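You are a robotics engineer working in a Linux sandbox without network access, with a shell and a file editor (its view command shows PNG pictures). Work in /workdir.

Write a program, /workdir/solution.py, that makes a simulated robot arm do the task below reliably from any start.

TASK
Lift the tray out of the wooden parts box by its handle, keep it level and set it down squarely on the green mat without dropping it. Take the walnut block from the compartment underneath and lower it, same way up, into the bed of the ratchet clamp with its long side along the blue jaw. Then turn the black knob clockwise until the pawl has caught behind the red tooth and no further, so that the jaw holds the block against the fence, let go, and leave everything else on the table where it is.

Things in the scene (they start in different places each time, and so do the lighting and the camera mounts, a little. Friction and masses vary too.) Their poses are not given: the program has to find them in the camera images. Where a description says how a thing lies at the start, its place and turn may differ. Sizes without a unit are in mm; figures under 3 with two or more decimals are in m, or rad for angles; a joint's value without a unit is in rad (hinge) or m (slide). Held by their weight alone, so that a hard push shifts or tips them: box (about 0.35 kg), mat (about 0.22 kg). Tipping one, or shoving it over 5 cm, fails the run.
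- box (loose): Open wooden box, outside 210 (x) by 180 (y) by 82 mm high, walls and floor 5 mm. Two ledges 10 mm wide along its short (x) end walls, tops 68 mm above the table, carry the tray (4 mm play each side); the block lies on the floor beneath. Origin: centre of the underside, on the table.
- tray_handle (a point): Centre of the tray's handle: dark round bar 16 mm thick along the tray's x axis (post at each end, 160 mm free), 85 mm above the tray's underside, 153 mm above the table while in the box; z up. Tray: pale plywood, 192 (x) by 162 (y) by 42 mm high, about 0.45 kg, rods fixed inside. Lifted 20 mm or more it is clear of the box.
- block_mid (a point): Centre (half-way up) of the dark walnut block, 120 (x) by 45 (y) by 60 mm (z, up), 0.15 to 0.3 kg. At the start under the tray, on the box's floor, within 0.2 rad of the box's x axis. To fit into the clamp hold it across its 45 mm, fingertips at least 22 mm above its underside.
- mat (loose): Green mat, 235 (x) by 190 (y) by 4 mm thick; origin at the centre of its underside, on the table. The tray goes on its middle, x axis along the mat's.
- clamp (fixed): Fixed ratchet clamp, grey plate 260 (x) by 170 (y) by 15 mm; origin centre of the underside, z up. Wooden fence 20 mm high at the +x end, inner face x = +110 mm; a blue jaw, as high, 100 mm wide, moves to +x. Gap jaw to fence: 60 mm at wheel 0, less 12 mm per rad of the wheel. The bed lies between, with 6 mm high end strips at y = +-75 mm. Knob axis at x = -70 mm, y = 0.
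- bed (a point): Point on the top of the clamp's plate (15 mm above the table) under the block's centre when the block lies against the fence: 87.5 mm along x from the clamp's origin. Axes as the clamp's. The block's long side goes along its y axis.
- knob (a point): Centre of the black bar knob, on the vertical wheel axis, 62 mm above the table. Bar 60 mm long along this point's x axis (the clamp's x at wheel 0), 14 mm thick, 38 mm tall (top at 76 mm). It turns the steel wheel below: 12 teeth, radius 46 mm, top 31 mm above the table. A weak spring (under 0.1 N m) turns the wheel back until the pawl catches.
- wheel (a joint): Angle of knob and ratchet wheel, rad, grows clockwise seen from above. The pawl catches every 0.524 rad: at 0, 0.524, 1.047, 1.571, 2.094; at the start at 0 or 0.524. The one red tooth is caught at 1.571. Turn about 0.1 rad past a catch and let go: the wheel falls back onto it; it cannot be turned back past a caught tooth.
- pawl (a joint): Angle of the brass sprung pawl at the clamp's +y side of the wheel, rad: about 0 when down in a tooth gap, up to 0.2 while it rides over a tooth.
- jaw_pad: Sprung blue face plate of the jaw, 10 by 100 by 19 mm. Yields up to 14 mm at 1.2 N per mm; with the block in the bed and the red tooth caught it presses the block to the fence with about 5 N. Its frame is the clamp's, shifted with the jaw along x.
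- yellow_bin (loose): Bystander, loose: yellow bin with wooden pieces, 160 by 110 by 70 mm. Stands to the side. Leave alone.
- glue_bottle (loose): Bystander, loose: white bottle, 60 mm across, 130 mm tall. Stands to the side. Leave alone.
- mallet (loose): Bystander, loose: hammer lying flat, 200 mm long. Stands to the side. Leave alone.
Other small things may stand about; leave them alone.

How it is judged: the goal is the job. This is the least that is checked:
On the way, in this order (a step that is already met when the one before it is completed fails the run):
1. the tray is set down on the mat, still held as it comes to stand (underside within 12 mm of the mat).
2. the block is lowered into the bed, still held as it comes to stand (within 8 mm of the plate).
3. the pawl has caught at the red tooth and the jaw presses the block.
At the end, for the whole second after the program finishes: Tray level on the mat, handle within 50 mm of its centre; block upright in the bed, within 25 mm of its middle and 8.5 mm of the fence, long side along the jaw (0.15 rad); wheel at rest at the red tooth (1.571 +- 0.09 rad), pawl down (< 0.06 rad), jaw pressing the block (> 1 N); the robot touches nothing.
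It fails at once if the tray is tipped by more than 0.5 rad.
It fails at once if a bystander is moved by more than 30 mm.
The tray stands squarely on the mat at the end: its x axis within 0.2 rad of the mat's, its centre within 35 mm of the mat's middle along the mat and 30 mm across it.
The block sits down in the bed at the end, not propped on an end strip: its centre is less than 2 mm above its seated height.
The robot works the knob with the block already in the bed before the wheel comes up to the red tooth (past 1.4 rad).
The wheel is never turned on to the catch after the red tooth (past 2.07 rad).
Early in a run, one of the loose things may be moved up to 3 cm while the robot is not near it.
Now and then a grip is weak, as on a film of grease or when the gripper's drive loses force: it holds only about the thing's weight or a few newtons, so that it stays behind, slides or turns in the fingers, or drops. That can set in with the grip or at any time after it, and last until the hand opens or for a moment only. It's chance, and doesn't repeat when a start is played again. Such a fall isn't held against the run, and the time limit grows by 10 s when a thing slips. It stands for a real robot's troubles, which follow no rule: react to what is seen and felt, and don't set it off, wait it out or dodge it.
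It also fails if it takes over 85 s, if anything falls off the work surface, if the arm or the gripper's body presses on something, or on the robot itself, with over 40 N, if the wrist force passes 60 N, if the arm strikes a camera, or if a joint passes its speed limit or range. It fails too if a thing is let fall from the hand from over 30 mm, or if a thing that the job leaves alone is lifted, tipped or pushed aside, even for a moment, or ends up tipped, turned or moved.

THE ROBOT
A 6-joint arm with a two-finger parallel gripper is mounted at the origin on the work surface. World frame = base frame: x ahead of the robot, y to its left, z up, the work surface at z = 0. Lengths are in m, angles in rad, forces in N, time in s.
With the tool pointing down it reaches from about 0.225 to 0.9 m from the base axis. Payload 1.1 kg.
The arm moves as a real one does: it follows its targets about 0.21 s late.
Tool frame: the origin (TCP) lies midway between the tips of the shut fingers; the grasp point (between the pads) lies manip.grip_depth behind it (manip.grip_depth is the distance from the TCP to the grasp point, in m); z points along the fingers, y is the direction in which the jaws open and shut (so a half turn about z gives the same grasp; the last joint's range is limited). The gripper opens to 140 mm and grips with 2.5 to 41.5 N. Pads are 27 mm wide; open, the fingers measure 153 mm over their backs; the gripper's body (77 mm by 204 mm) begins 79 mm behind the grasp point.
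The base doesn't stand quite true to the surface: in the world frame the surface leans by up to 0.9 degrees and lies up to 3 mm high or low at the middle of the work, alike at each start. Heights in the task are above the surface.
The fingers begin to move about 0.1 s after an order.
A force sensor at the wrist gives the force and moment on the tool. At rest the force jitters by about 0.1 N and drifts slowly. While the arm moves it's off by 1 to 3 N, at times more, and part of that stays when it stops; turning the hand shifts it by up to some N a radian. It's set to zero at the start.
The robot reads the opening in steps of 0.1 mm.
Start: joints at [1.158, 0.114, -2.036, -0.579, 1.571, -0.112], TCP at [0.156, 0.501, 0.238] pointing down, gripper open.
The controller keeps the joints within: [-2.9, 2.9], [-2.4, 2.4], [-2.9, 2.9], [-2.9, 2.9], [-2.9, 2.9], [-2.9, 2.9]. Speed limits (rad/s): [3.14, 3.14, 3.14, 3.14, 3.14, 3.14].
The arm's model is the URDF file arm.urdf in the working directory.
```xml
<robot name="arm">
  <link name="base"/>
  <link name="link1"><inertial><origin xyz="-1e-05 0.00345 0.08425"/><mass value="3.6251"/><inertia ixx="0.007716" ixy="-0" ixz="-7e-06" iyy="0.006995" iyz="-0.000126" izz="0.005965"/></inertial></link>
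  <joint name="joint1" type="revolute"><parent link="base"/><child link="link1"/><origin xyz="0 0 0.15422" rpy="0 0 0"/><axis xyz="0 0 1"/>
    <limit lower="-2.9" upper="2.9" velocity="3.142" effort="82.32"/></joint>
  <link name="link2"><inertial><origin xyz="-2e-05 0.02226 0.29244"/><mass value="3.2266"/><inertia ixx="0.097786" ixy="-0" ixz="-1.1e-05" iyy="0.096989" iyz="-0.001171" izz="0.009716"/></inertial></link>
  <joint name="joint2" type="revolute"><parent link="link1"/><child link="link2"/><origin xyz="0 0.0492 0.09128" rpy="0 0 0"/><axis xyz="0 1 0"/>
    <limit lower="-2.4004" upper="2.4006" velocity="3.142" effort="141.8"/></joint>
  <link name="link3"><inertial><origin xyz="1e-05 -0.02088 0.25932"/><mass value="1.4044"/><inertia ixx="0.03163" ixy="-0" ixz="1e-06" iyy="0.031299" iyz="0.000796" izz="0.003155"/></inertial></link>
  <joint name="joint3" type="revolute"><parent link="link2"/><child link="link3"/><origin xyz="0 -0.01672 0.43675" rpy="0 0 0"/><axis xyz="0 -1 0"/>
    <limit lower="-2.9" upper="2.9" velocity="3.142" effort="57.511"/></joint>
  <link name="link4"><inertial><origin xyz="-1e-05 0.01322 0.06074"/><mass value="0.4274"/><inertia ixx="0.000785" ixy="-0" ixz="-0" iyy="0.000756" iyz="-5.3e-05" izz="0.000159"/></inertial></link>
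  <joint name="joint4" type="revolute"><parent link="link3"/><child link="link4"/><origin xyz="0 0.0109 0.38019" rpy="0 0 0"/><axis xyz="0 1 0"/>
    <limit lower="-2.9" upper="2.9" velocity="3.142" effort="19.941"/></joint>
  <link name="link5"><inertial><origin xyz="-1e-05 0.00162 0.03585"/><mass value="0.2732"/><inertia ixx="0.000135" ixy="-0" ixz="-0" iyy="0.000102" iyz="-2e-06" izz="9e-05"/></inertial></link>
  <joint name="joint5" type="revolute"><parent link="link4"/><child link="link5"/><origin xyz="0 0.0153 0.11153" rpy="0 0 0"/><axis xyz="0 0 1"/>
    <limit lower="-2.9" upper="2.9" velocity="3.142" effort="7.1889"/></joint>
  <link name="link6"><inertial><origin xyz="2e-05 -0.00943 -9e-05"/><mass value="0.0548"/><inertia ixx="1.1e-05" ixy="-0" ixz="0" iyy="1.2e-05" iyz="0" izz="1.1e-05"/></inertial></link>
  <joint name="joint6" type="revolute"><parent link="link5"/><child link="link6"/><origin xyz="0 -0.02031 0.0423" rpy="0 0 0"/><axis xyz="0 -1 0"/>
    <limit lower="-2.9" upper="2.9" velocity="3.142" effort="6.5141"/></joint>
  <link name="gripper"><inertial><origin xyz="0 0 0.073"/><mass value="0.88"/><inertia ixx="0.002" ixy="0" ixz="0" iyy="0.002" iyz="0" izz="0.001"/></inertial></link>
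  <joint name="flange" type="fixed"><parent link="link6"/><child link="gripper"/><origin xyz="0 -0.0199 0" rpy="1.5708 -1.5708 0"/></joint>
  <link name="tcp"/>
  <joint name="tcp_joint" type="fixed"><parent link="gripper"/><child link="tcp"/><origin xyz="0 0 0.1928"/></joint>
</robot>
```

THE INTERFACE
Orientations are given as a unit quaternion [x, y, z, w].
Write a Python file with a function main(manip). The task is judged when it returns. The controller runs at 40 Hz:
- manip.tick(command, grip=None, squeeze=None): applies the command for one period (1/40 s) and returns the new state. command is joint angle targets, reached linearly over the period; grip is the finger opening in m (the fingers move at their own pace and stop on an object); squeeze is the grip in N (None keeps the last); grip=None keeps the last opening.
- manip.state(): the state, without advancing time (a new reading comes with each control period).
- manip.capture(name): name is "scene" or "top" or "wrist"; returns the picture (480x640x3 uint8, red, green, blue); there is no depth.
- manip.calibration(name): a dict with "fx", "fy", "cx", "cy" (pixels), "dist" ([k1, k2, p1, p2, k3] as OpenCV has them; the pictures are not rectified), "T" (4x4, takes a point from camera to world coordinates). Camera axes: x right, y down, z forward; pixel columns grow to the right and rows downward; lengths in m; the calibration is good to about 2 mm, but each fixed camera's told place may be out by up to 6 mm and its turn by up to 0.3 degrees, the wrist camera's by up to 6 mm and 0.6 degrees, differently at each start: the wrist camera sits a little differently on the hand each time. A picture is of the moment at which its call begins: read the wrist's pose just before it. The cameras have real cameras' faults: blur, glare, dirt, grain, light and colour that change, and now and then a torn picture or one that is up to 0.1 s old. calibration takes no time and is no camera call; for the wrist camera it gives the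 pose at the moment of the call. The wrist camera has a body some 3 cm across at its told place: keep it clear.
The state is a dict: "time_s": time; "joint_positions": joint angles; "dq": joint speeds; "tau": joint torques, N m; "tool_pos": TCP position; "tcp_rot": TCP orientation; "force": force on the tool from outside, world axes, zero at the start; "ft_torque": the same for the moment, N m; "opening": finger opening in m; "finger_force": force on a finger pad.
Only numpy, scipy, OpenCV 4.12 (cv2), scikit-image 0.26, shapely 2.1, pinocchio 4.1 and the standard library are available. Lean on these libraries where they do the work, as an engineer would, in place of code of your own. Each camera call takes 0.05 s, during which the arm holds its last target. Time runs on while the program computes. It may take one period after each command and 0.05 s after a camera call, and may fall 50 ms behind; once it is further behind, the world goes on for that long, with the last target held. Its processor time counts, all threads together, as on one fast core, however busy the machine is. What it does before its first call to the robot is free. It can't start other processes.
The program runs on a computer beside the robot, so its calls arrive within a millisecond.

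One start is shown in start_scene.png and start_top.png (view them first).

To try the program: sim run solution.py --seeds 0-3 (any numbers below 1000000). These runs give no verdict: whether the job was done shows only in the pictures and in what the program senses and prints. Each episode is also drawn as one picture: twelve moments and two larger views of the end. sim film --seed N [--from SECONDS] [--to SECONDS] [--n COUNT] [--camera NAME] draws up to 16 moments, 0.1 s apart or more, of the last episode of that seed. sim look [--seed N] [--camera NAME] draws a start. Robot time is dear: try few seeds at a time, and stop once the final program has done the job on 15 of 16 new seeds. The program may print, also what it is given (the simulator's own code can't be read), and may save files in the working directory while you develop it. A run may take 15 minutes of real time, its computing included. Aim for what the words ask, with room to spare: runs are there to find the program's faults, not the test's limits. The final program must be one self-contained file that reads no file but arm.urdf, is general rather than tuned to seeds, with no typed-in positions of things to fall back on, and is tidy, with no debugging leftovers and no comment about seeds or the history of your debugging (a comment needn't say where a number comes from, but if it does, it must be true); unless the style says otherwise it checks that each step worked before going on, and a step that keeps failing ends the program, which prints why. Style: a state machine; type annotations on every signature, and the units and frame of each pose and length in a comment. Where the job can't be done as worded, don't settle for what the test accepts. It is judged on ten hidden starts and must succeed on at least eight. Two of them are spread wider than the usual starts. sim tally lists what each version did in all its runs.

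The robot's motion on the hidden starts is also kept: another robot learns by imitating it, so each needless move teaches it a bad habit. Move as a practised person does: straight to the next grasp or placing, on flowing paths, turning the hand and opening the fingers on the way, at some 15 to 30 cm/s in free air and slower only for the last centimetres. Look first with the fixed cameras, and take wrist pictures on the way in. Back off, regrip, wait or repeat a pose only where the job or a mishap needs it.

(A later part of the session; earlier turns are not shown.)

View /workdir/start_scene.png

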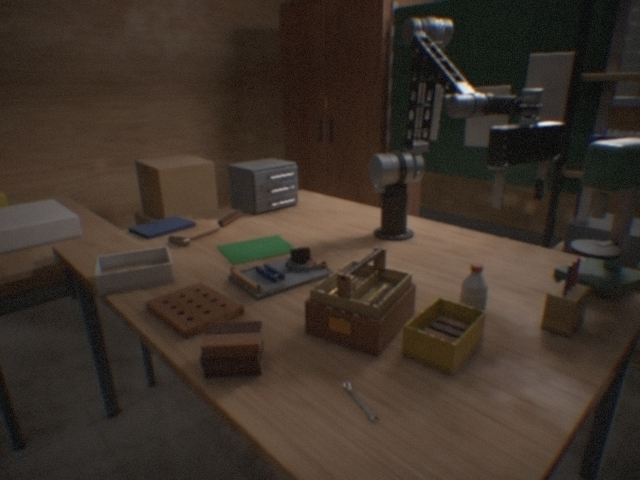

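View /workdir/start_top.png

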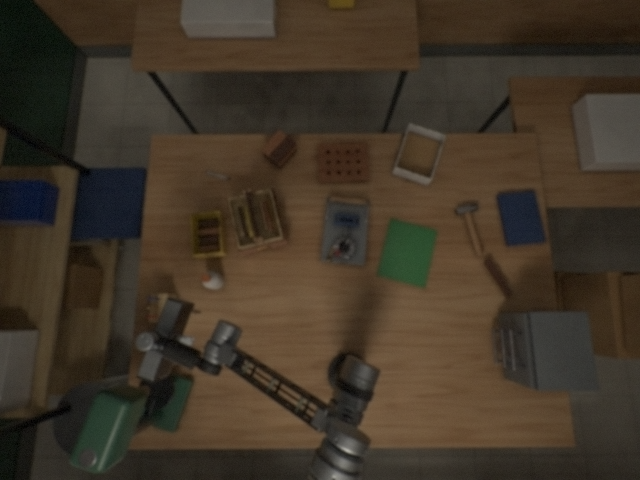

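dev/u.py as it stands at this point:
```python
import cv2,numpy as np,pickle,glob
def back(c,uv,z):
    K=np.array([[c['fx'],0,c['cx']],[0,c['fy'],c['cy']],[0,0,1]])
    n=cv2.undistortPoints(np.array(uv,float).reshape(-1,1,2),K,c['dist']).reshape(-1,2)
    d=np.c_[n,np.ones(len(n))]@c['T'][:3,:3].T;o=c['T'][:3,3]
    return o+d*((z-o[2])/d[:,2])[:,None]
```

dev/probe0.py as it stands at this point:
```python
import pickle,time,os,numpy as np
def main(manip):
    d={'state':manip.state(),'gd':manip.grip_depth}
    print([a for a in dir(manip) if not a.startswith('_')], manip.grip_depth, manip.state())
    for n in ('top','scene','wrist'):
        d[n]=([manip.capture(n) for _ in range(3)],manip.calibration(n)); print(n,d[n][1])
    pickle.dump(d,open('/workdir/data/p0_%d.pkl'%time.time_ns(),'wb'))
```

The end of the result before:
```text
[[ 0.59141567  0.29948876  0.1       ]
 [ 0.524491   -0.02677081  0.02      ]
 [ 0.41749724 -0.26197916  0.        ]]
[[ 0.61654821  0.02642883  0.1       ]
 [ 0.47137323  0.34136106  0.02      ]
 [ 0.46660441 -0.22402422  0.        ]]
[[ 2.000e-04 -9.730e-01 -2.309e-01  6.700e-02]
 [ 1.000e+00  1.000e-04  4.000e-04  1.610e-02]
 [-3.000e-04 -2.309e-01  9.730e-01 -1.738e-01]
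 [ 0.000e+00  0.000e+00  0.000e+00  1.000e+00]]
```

```bash
cd /workdir; cat > dev/probe1.py <<'E'
import pickle,time,os,numpy as np,pinocchio as pin
m=pin.buildModelFromUrdf('arm.urdf');dt=m.createData();F=m.getFrameId('tcp')
def ik(p,yaw,q):
    c,s=np.cos(yaw),np.sin(yaw);G=pin.SE3(np.array([[c,s,0],[s,-c,0],[0,0,-1.]]),np.array(p))
    for _ in range(6):
        pin.framesForwardKinematics(m,dt,q);e=pin.log6(dt.oMf[F].actInv(G)).vector
        q=q+np.linalg.solve(pin.computeFrameJacobian(m,dt,q,F),e)
    return q
def main(manip):
    shots=[];log=[]
    st=manip.state();S={'q':st['joint_positions'],'p':np.r_[st['tool_pos'],1.27]}
    def shot(n='wrist'):
        s=manip.state();c=manip.calibration(n);shots.append((n,manip.capture(n),c,s))
    def go(p,g=None):
        p=np.array(p);a=S['p'];n=int(40*max(.5,np.linalg.norm(p[:3]-a[:3])/.18,abs(p[3]-a[3])/1.0))
        for i in range(1,n+20):
            u=min(1,i/n);u=u*u*(3-2*u);x=a+(p-a)*u;S['q']=ik(x[:3],x[3],S['q']);log.append((x,S['q'],manip.tick(S['q'],grip=g)))
        S['p']=p;shot()
    shot('top');shot('scene');shot()
    go([.45,.33,.27,.4]);go([.55,.3,.25,.2],.06);go([.59,.3,.2,.2],.04);go([.59,.25,.2,1.57],0.0)
    go([.58,-.03,.15,1.57],.08);go([.6,-.03,.1,1.57]);go([.47,-.03,.2,0]);go([.45,-.03,.11,0]);go([.52,0,.15,-1.57]);go([.40,-.26,.2,0],.14)
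    pickle.dump((shots,log),open('/workdir/data/p1.pkl','wb'))
E
sim run dev/probe1.py --seeds 0; cd dev; python - <<'E'
from u import *
sh,log=pickle.load(open('../data/p1.pkl','rb'))
ims=[(255*(s[1][...,::-1]/255.)**.7).astype('uint8') for s in sh[3:]]
cv2.imwrite('m.png',np.vstack([np.hstack(ims[0:2]),np.hstack(ims[2:4])]))
cv2.imwrite('m2.png',np.vstack([np.hstack(ims[4:6]),np.hstack(ims[6:8]),np.hstack(ims[8:10])]))
E
```

View /workdir/dev/m.png

View /workdir/dev/m2.png

```text
seed 0: ran (18.3 s)
  peaks (forces smoothed over 0.04 s; joint_speed as a share of its limit): {'wrist_N': 18.18, 'joint_speed': 0.63}
seed 0 drawn, picture: /workdir/pics/film_3_0.png
1 run
```

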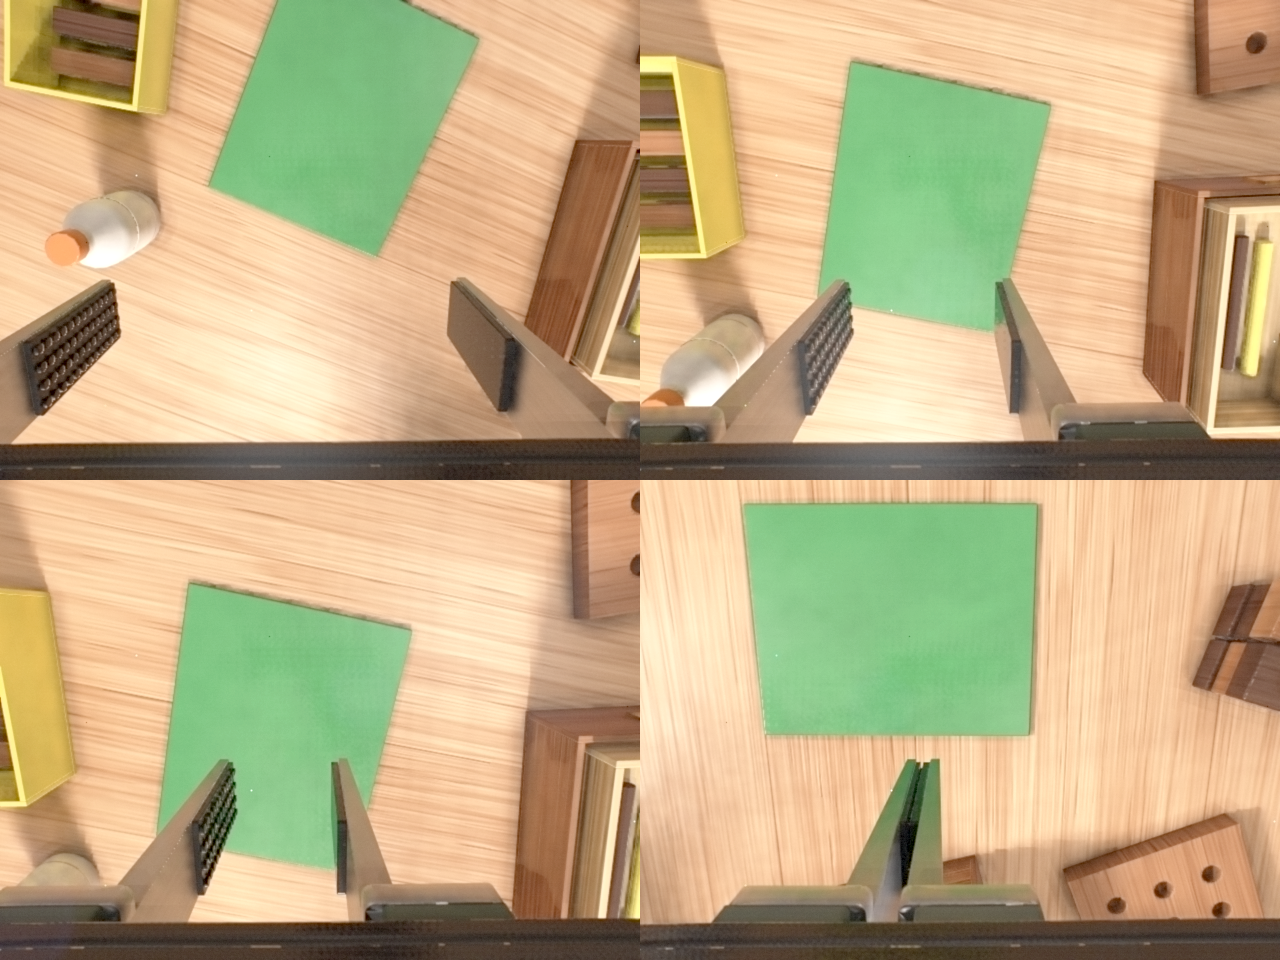

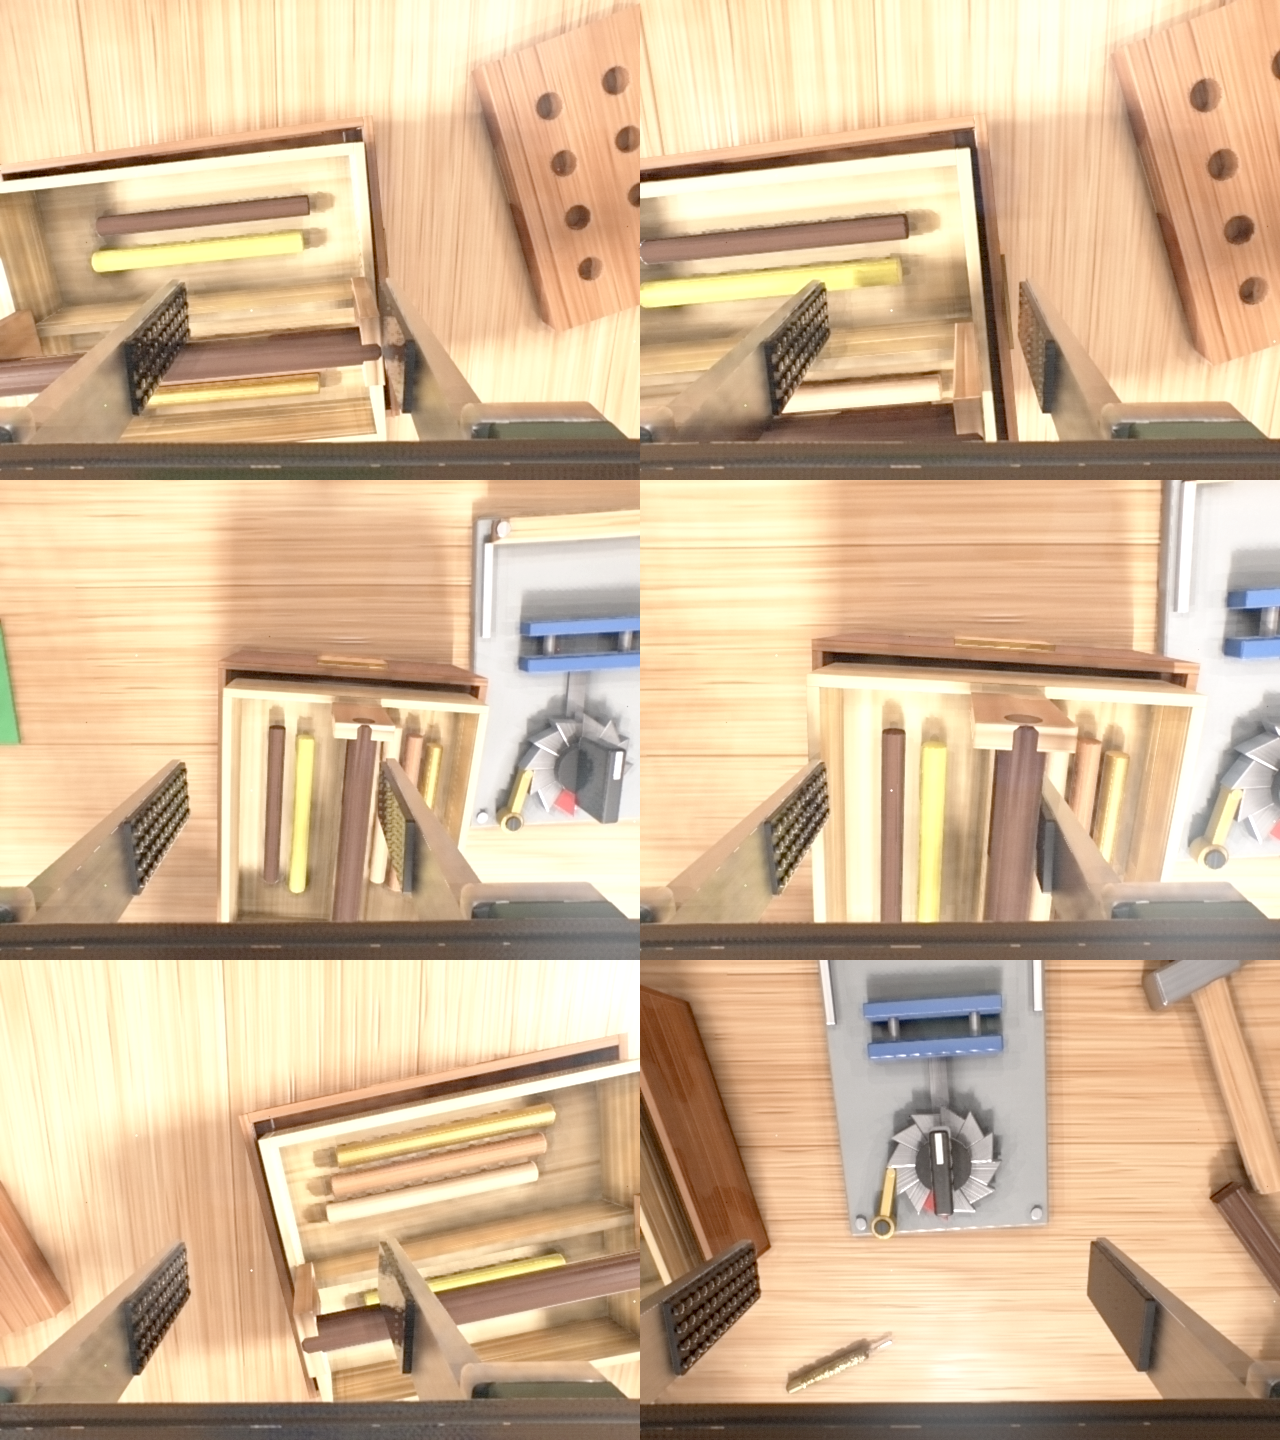

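```bash
cd /workdir; sed -i 's/; print(n,d\[n\]\[1\])//; /print(\[a/d' dev/probe0.py; sim run dev/probe0.py --seeds 2-17 | tail -1; cd dev; cat >> u.py <<'E'
def proj(c,P):
    K=np.array([[c['fx'],0,c['cx']],[0,c['fy'],c['cy']],[0,0,1]])
    Ti=np.linalg.inv(c['T']);p=np.asarray(P,float).reshape(-1,3)@Ti[:3,:3].T+Ti[:3,3]
    n=p[:,:2]/p[:,2:];r=(n*n).sum(1,keepdims=True);n=n*(1+c['dist'][0]*r+c['dist'][1]*r*r)
    return n*[c['fx'],c['fy']]+[c['cx'],c['cy']]
def rect(im,c,x0,x1,y0,y1,z,res):
    X,Y=np.meshgrid(np.arange(x1,x0,-res),np.arange(y1,y0,-res),indexing='ij')
    uv=proj(c,np.c_[X.ravel(),Y.ravel(),np.full(X.size,z)]).reshape(*X.shape,2).astype('f4')
    return cv2.remap(im,uv,None,cv2.INTER_CUBIC)
E
python - <<'E'
from u import *
o=[]
for f in sorted(glob.glob('../data/p0*'))[:18]:
    d=pickle.load(open(f,'rb'));im=np.median(d['top'][0],0).astype('uint8')
    r=rect(im,d['top'][1],.3,.8,-.55,.55,.06,.002)[...,::-1];o.append(np.clip(r*(120/r.mean()),0,255))
cv2.imwrite('m.png',np.vstack([np.hstack(o[i:i+3]) for i in range(0,18,3)]))
sh,log=pickle.load(open('../data/p1.pkl','rb'))
cv2.imwrite('m2.png',np.hstack([cv2.resize(sh[-1][1][:300,160:430,::-1],None,fx=3,fy=3,interpolation=cv2.INTER_CUBIC),cv2.resize(sh[9][1][140:440,200:520,::-1],None,fx=3,fy=3,interpolation=cv2.INTER_CUBIC)]))
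import matplotlib
E
```

View /workdir/dev/m.png

View /workdir/dev/m2.png

```text
16 run
[ WARN:0@2.111] global loadsave.cpp:1063 imwrite_ Unsupported depth image for selected encoder is fallbacked to CV_8U.
Traceback (most recent call last):
  File "<stdin>", line 9, in <module>
ModuleNotFoundError: No module named 'matplotlib'
```

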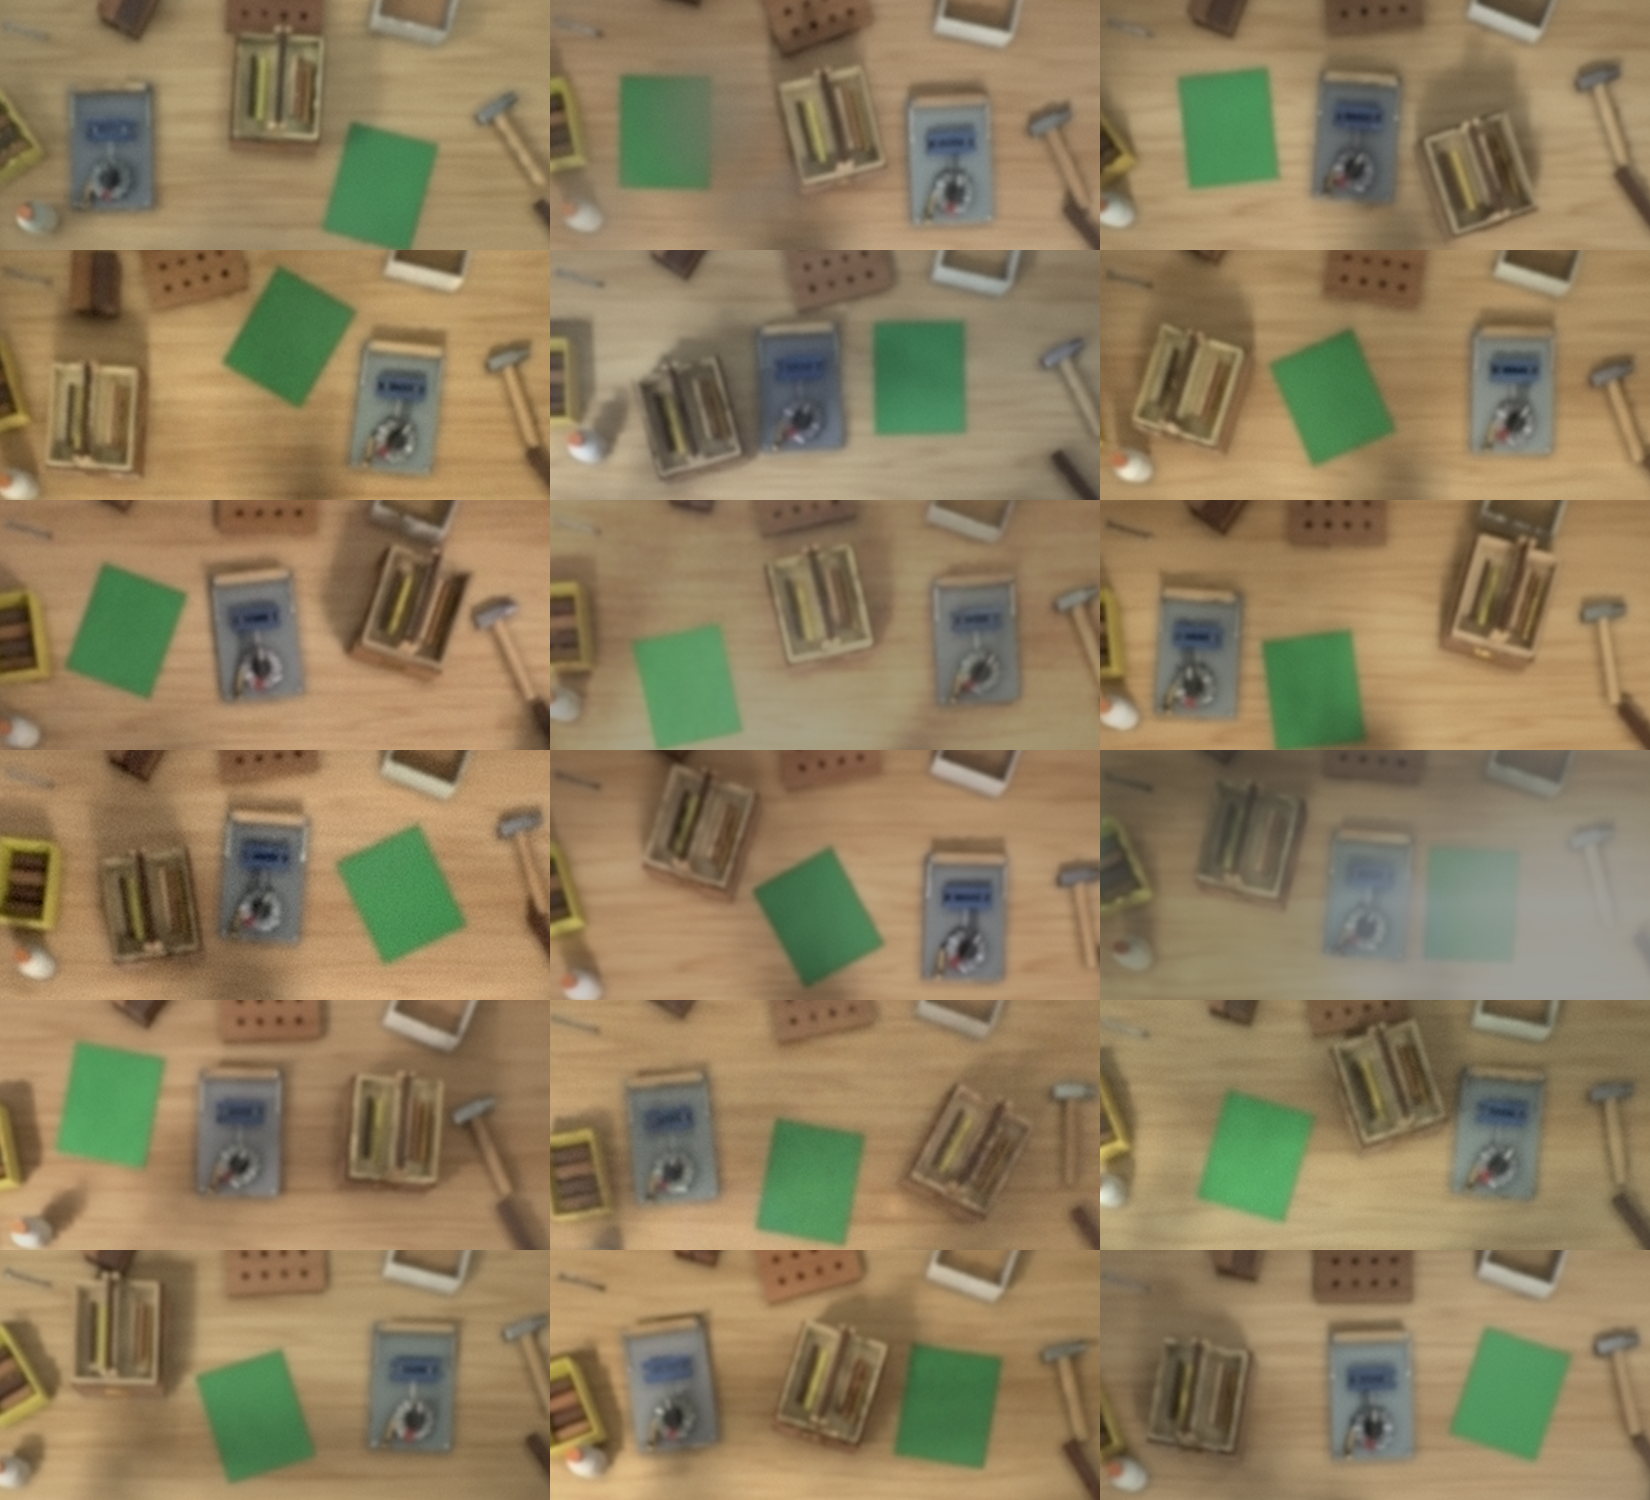

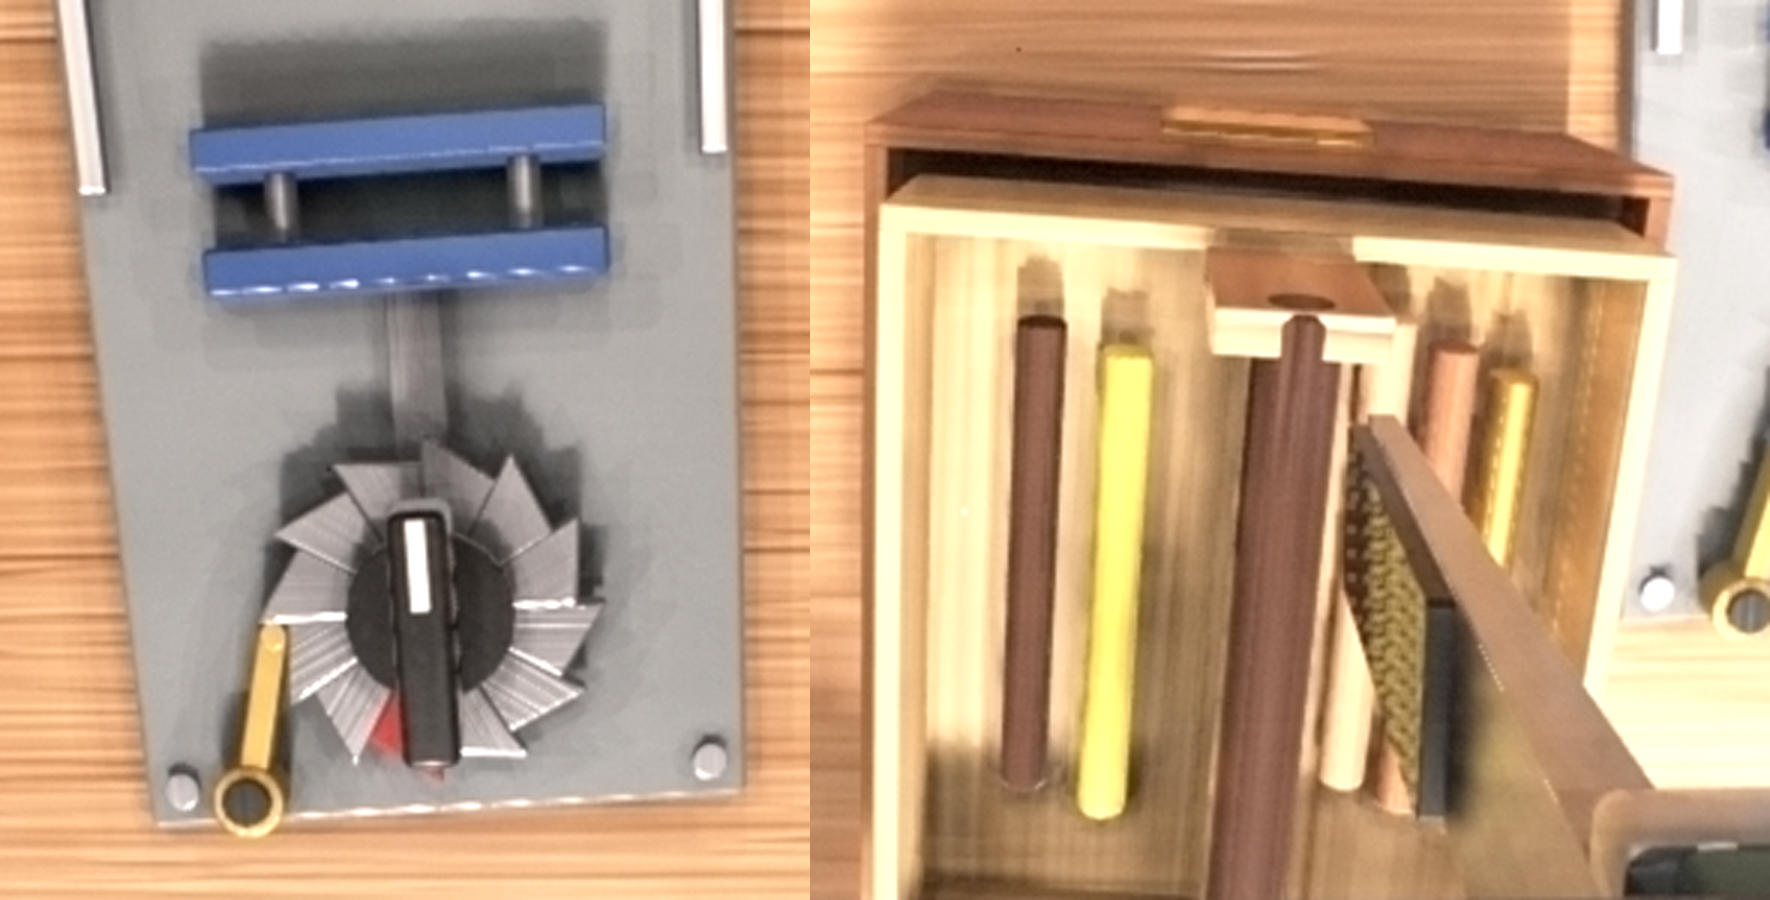

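```bash
cd /workdir/dev; python - <<'E'
from u import *
np.set_printoptions(precision=4,suppress=True,linewidth=160)
sh,log=pickle.load(open('../data/p1.pkl','rb'))
qc=np.array([l[1] for l in log]);q=np.array([l[2]['joint_positions'] for l in log])
from scipy.optimize import nnls
for j in (0,1,2,5):
    dc=np.diff(qc[:,j]);dq=np.diff(q[:,j]);A=np.array([dc[20-k:len(dc)-k] for k in range(20)]).T
    print(j,nnls(A,dq[20:])[0].round(2))
for i in list(range(0,170,4)):
    print(i,log[i][0][:3],log[i][2]['tool_pos']-log[max(0,i-8)][0][:3],log[i][2]['force'].round(1),log[i][2]['ft_torque'].round(2),log[i][2]['opening'])
for s in sh[3:]:print(s[3]['tool_pos'],s[3]['force'],s[3]['opening'],s[3]['finger_force'])
o=[]
for f in sorted(glob.glob('../data/p0*'))[:12]:
    d=pickle.load(open(f,'rb'));im=d['wrist'][0][0][...,::-1];im=np.clip(im*(120/im.mean()),0,255).astype('uint8')
    o.append(cv2.resize(np.hstack([im[255:450,0:140],im[255:450,410:550]]),None,fx=2,fy=2,interpolation=cv2.INTER_CUBIC))
cv2.imwrite('m.png',np.vstack([np.hstack(o[i:i+3]) for i in range(0,12,3)]))
E
```

View /workdir/dev/m.png

```text
0 [0.   0.   0.   0.07 0.09 0.11 0.15 0.14 0.07 0.11 0.03 0.09 0.   0.07 0.   0.   0.   0.   0.   0.06]
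1 [0.02 0.   0.   0.   0.12 0.11 0.13 0.18 0.03 0.13 0.09 0.05 0.05 0.03 0.   0.   0.01 0.01 0.   0.03]
2 [0.04 0.   0.   0.   0.01 0.34 0.   0.2  0.05 0.05 0.16 0.02 0.   0.   0.   0.   0.   0.13 0.   0.  ]
5 [0.   0.   0.06 0.01 0.2  0.17 0.   0.14 0.05 0.09 0.03 0.08 0.   0.08 0.01 0.   0.   0.   0.   0.09]
0 [0.1554 0.5006 0.2377] [-0.0002  0.0001 -0.    ] [0.  0.1 0. ] [-0. -0.  0.] 0.13968
4 [0.1589 0.4986 0.2381] [-0.0002  0.0001  0.0001] [ 0.1 -0.1  0. ] [ 0.    0.01 -0.  ] 0.13968
8 [0.1667 0.4941 0.239 ] [ 0.0008 -0.0005  0.0003] [-0.9  0.8  0.8] [ 0.01  0.03 -0.  ] 0.13968
12 [0.1782 0.4874 0.2402] [ 0.0016 -0.001   0.0002] [ 0.2 -0.  -0.7] [ 0.02  0.03 -0.  ] 0.13968
16 [0.1929 0.4789 0.2418] [ 0.0021 -0.0008  0.0005] [-1.4  1.4 -1.4] [0.03 0.02 0.  ] 0.13968
20 [0.2103 0.4688 0.2437] [ 0.0022 -0.0008  0.0005] [-1.8  0.7  0.2] [0.01 0.02 0.  ] 0.13968
24 [0.2299 0.4574 0.2459] [ 0.0022 -0.0007  0.0004] [-1.5  0.4  0.9] [0.01 0.   0.  ] 0.13968
28 [0.2512 0.4451 0.2482] [ 0.002  -0.0005  0.0005] [ 0.2 -0.2 -0.9] [ 0.01 -0.   -0.01] 0.13968
32 [0.2737 0.4321 0.2507] [ 0.0018 -0.0002  0.0005] [-0.7 -0.6 -0.5] [ 0.   -0.02 -0.01] 0.13968
36 [0.2968 0.4187 0.2532] [ 0.001  -0.0006 -0.0003] [0.9 1.1 0.1] [-0.01 -0.03 -0.01] 0.13968
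40 [0.32   0.4053 0.2558] [ 0.0005 -0.0005 -0.0007] [ 1.7 -1.5 -0.1] [-0.03 -0.06 -0.01] 0.13968
44 [0.3429 0.392  0.2583] [ 0.0002 -0.0003 -0.0004] [ 1.  -0.8 -0.1] [-0.04 -0.07 -0.01] 0.13968
48 [0.3648 0.3793 0.2607] [-0.0001 -0.      0.0002] [ 2.   0.8 -1.5] [-0.06 -0.07 -0.01] 0.13968
52 [0.3854 0.3674 0.2629] [-0.0005  0.0001  0.0003] [ 2.6 -0.8  0.3] [-0.05 -0.09 -0.01] 0.13968
56 [0.4039 0.3567 0.265 ] [-0.0009  0.0002  0.0002] [ 2.2 -1.  -0.2] [-0.05 -0.11 -0.03] 0.13968
60 [0.4201 0.3473 0.2667] [-0.0012  0.0003  0.0001] [ 2.8 -2.5 -0.1] [-0.07 -0.12 -0.02] 0.13968
64 [0.4333 0.3397 0.2682] [-0.0015  0.0003  0.0001] [ 2.8 -0.7 -0.6] [-0.08 -0.13 -0.03] 0.13968
68 [0.443  0.3341 0.2692] [-0.0018  0.0004  0.    ] [ 3.9 -2.5  0. ] [-0.1  -0.14 -0.02] 0.13968
72 [0.4487 0.3308 0.2699] [-0.0021  0.0006 -0.0001] [ 3.7 -3.2  0. ] [-0.1  -0.16 -0.04] 0.13968
76 [0.45 0.33 0.27] [-0.0023  0.001  -0.0002] [ 3.7 -2.7 -0.3] [-0.11 -0.14 -0.04] 0.13968
80 [0.45 0.33 0.27] [-0.0025  0.0013 -0.0003] [ 3.2 -2.5 -0.1] [-0.11 -0.15 -0.03] 0.13968
84 [0.45 0.33 0.27] [-0.0017  0.0008 -0.0002] [ 3.4 -2.2  0.1] [-0.1  -0.11 -0.04] 0.13968
88 [0.45 0.33 0.27] [-0.0009  0.0005 -0.0001] [ 3.2 -2.7 -0.4] [-0.1  -0.12 -0.03] 0.13968
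92 [0.45 0.33 0.27] [-0.0005  0.0003  0.    ] [ 3.3 -2.5 -0.5] [-0.1  -0.12 -0.03] 0.13968
96 [0.4521 0.3294 0.2696] [-0.0003  0.0002  0.    ] [ 3.7 -2.8 -0.3] [-0.1  -0.12 -0.04] 0.13968
100 [0.4669 0.3249 0.2666] [ 0.0005 -0.0001 -0.    ] [ 3.2 -2.1 -1. ] [-0.09 -0.09 -0.02] 0.134928
104 [0.4903 0.3179 0.2619] [ 0.0045 -0.0014 -0.0006] [ 2.3 -1.9  0.3] [-0.09 -0.05 -0.02] 0.116064
108 [0.516  0.3102 0.2568] [ 0.005  -0.0011 -0.0004] [ 4.5 -2.9 -0.2] [-0.09 -0.08 -0.03] 0.094608
112 [0.5379 0.3036 0.2524] [ 0.0029 -0.0004 -0.0003] [ 3.4 -4.5  2.1] [-0.11 -0.13 -0.04] 0.072864
116 [0.5494 0.3002 0.2501] [-0.0002  0.0004 -0.0003] [ 4.3 -3.1 -0.6] [-0.14 -0.16 -0.04] 0.061632
120 [0.55 0.3  0.25] [-0.0036  0.001  -0.0004] [ 4.7 -5.   0.3] [-0.14 -0.22 -0.04] 0.060192
124 [0.55 0.3  0.25] [-0.0055  0.0012 -0.0003] [ 5.3 -4.5 -0.6] [-0.14 -0.19 -0.03] 0.060048000000000004
128 [0.55 0.3  0.25] [-0.0024  0.0004 -0.0001] [ 3.8 -3.7 -0. ] [-0.14 -0.15 -0.05] 0.060048000000000004
132 [0.55 0.3  0.25] [-0.0011  0.0003  0.0005] [ 4.1 -3.2 -0.3] [-0.13 -0.13 -0.05] 0.060048000000000004
136 [0.55 0.3  0.25] [-0.0007  0.0004  0.0006] [ 3.7 -3.5 -0.5] [-0.14 -0.14 -0.04] 0.060048000000000004
140 [0.5542 0.3    0.2448] [-0.0003  0.0003  0.0003] [ 3.7 -3.6 -0.2] [-0.14 -0.13 -0.04] 0.060048000000000004
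144 [0.5641 0.3    0.2324] [ 0.0015  0.0004 -0.001 ] [ 3.9 -3.3  0.5] [-0.13 -0.1  -0.04] 0.0468
148 [0.5759 0.3    0.2176] [ 0.0031  0.0005 -0.0021] [ 3.4 -3.8  0.4] [-0.13 -0.12 -0.03] 0.040896
152 [0.5858 0.3    0.2052] [ 0.0021  0.0003 -0.0017] [ 4.5 -4.2  1.1] [-0.13 -0.13 -0.04] 0.040032
156 [0.59 0.3  0.2 ] [ 0.      0.     -0.0007] [ 4.2 -4.7 -0.1] [-0.13 -0.16 -0.03] 0.040032
160 [0.59 0.3  0.2 ] [-0.0024 -0.0003  0.0007] [ 4.7 -3.7 -0.1] [-0.12 -0.17 -0.04] 0.040032
164 [0.59 0.3  0.2 ] [-0.0027 -0.0004  0.0013] [ 3.7 -3.1 -0.5] [-0.12 -0.16 -0.04] 0.040032
168 [0.59 0.3  0.2 ] [-0.0009 -0.0001  0.0009] [ 4.3 -3.1 -0.3] [-0.14 -0.16 -0.04] 0.040032
[0.4496 0.3303 0.27  ] [ 3.3206 -2.6862 -0.3225] 0.13968 0.0
[0.5493 0.3004 0.2506] [ 3.6937 -3.4898 -0.4613] 0.060048000000000004 0.0
[0.5899 0.3001 0.201 ] [ 3.9942 -3.5011 -0.0273] 0.040032 0.0
[0.5902 0.2502 0.2   ] [-1.9028  0.1102 -0.178 ] 0.000432 0.0
[ 0.5806 -0.0288  0.1509] [-1.469   4.5144  5.2804] 0.080064 2.611673350398969
[ 0.5994 -0.0305  0.1002] [-3.234   0.951  -0.4262] 0.080064 0.7834242173703387
[ 0.4705 -0.0299  0.1999] [ 4.5172 -4.7246  0.1616] 0.080064 0.0
[ 0.4524 -0.0305  0.1134] [-2.5402 -5.72   15.9595] 0.080064 8.566769748431398
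[ 0.5195 -0.0005  0.1498] [ -1.5582 -12.5317  -1.4844] 0.080064 0.9023694321513176
[ 0.4005 -0.2592  0.1998] [ 4.4916 -5.0059 -0.2347] 0.13968 0.0
```

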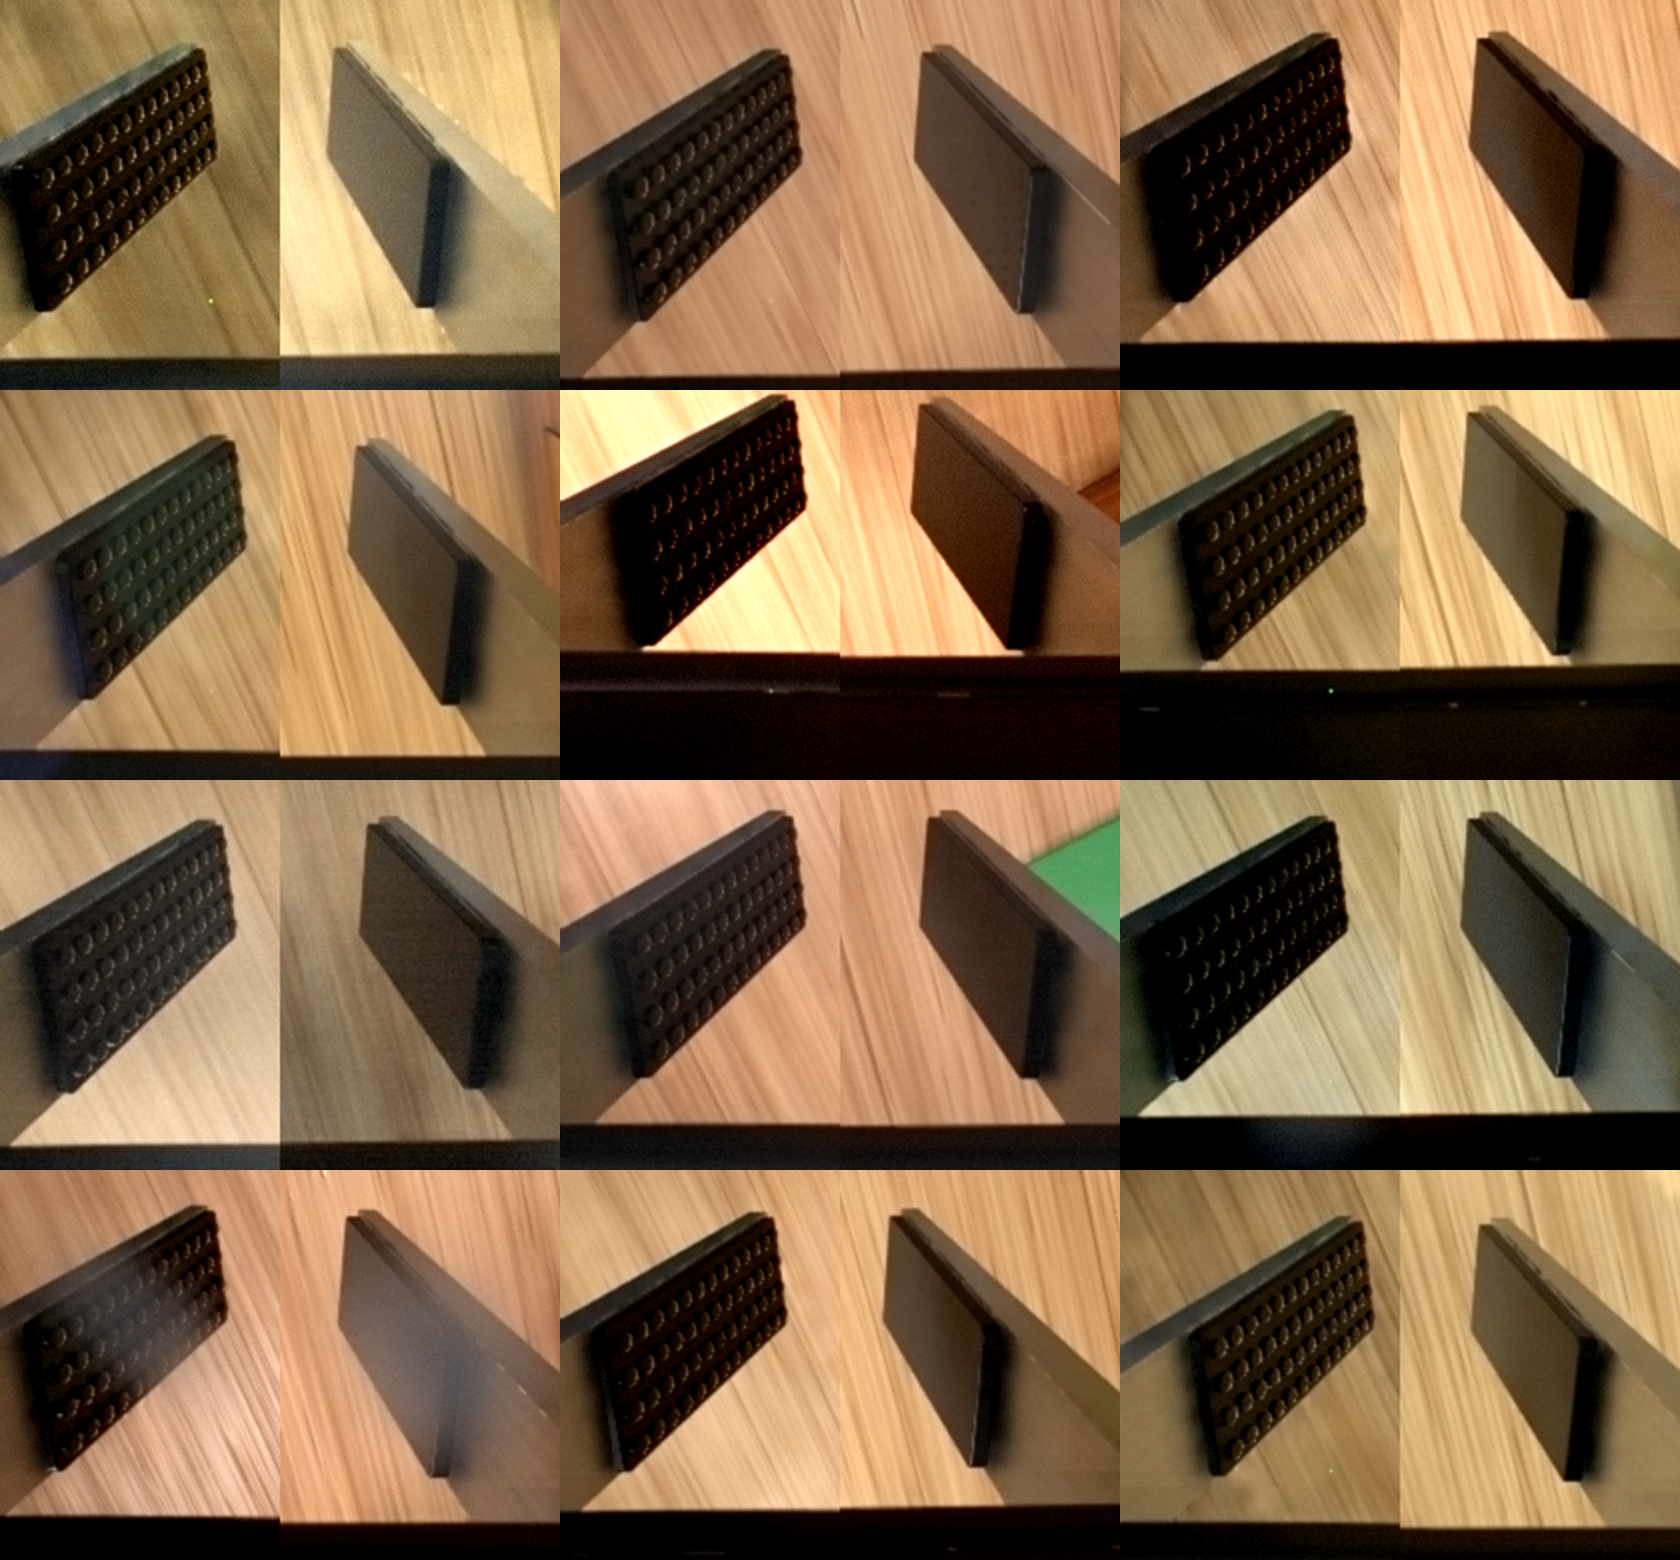

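```bash
cd /workdir/dev; python - <<'E'
from u import *
from scipy.spatial.transform import Rotation as R
np.set_printoptions(precision=4,suppress=True,linewidth=160)
sh,log=pickle.load(open('../data/p1.pkl','rb'))
n,im,c,s=sh[2];T=np.eye(4);T[:3,:3]=R.from_quat(s['tcp_rot']).as_matrix();T[:3,3]=s['tool_pos']
ct=dict(c);ct['T']=(np.linalg.inv(T)@c['T'])[[2,0,1,3]]
print('z x y');print(back(ct,[[446,275],[442.5,331],[488,406],[497,335]],.06984),back(ct,[[111,276],[116,331],[32,406]],-.06984))
def pnp(c,P,uv):
    K=np.array([[c['fx'],0,c['cx']],[0,c['fy'],c['cy']],[0,0,1]])
    from scipy.optimize import least_squares
    def mk(x):
        M=np.eye(4);M[:3,:3]=R.from_rotvec([0,0,x[3]]).as_matrix();M[:3,3]=x[:3];d=dict(c);d['T']=np.linalg.inv(M)@c['T'];return d
    r=least_squares(lambda x:(proj(mk(x),P)-uv).ravel(),[.5,0,0,0]);print(r.x,r.fun);return mk(r.x)
def grid(im,c,z,a=.14,b=.1):
    r=np.ascontiguousarray(rect(im,c,-a,a,-b,b,z,.0004)[...,::-1])
    for k in range(-14,15):
        v=int((a-k*.01)/.0004);cv2.line(r,(0,v),(12,v),(0,0,255),1);cv2.putText(r,str(k*10),(14,v+4),0,.35,(0,0,0))
        u=int((b-k*.01)/.0004);cv2.line(r,(u,0),(u,12),(0,0,255),1)
    return r
n,im,c,s=sh[-1]
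cc=pnp(c,np.array([[-130,85,15],[-130,-85,15],[50,50,35],[50,-50,35],[-100,0,76]])/1e3,(np.array([[158,824],[743,793],[191,130],[604,102],[432,765]])-1)/3+[160,0])
n,im2,c,s=sh[9]
ct=pnp(c,np.array([[96,81,42],[96,-81,42],[80,0,90]])/1e3,(np.array([[880,203],[1676,258],[1300,358]])-[811,1])/3+[200,140])
cv2.imwrite('m.png',np.vstack([np.hstack([grid(im,cc,.035),grid(im,cc,.021),grid(im,cc,.076)]),np.hstack([grid(im2,ct,.042),grid(im2,ct,.012),grid(im2,ct,.088)])]))
E
```

View /workdir/dev/m.png

```text
z x y
[[-0.0002  0.0104  0.0698]
 [-0.0012 -0.0148  0.0698]
 [-0.0542 -0.0157  0.0698]
 [-0.055   0.0092  0.0698]] [[-0.0062  0.0118 -0.0698]
 [-0.0076 -0.0121 -0.0698]
 [-0.0618 -0.0106 -0.0698]]
[ 0.4873 -0.2585  0.0048  0.0602] [-1.5782  0.3655  0.7456 -0.6686  0.1489  0.3501  0.1035  0.5051  0.4222 -0.5612]
[ 0.396  -0.0625  0.0734 -0.0668] [ 0.9745 -1.8121 -0.3579 -2.0095 -0.5201  3.1775]
```

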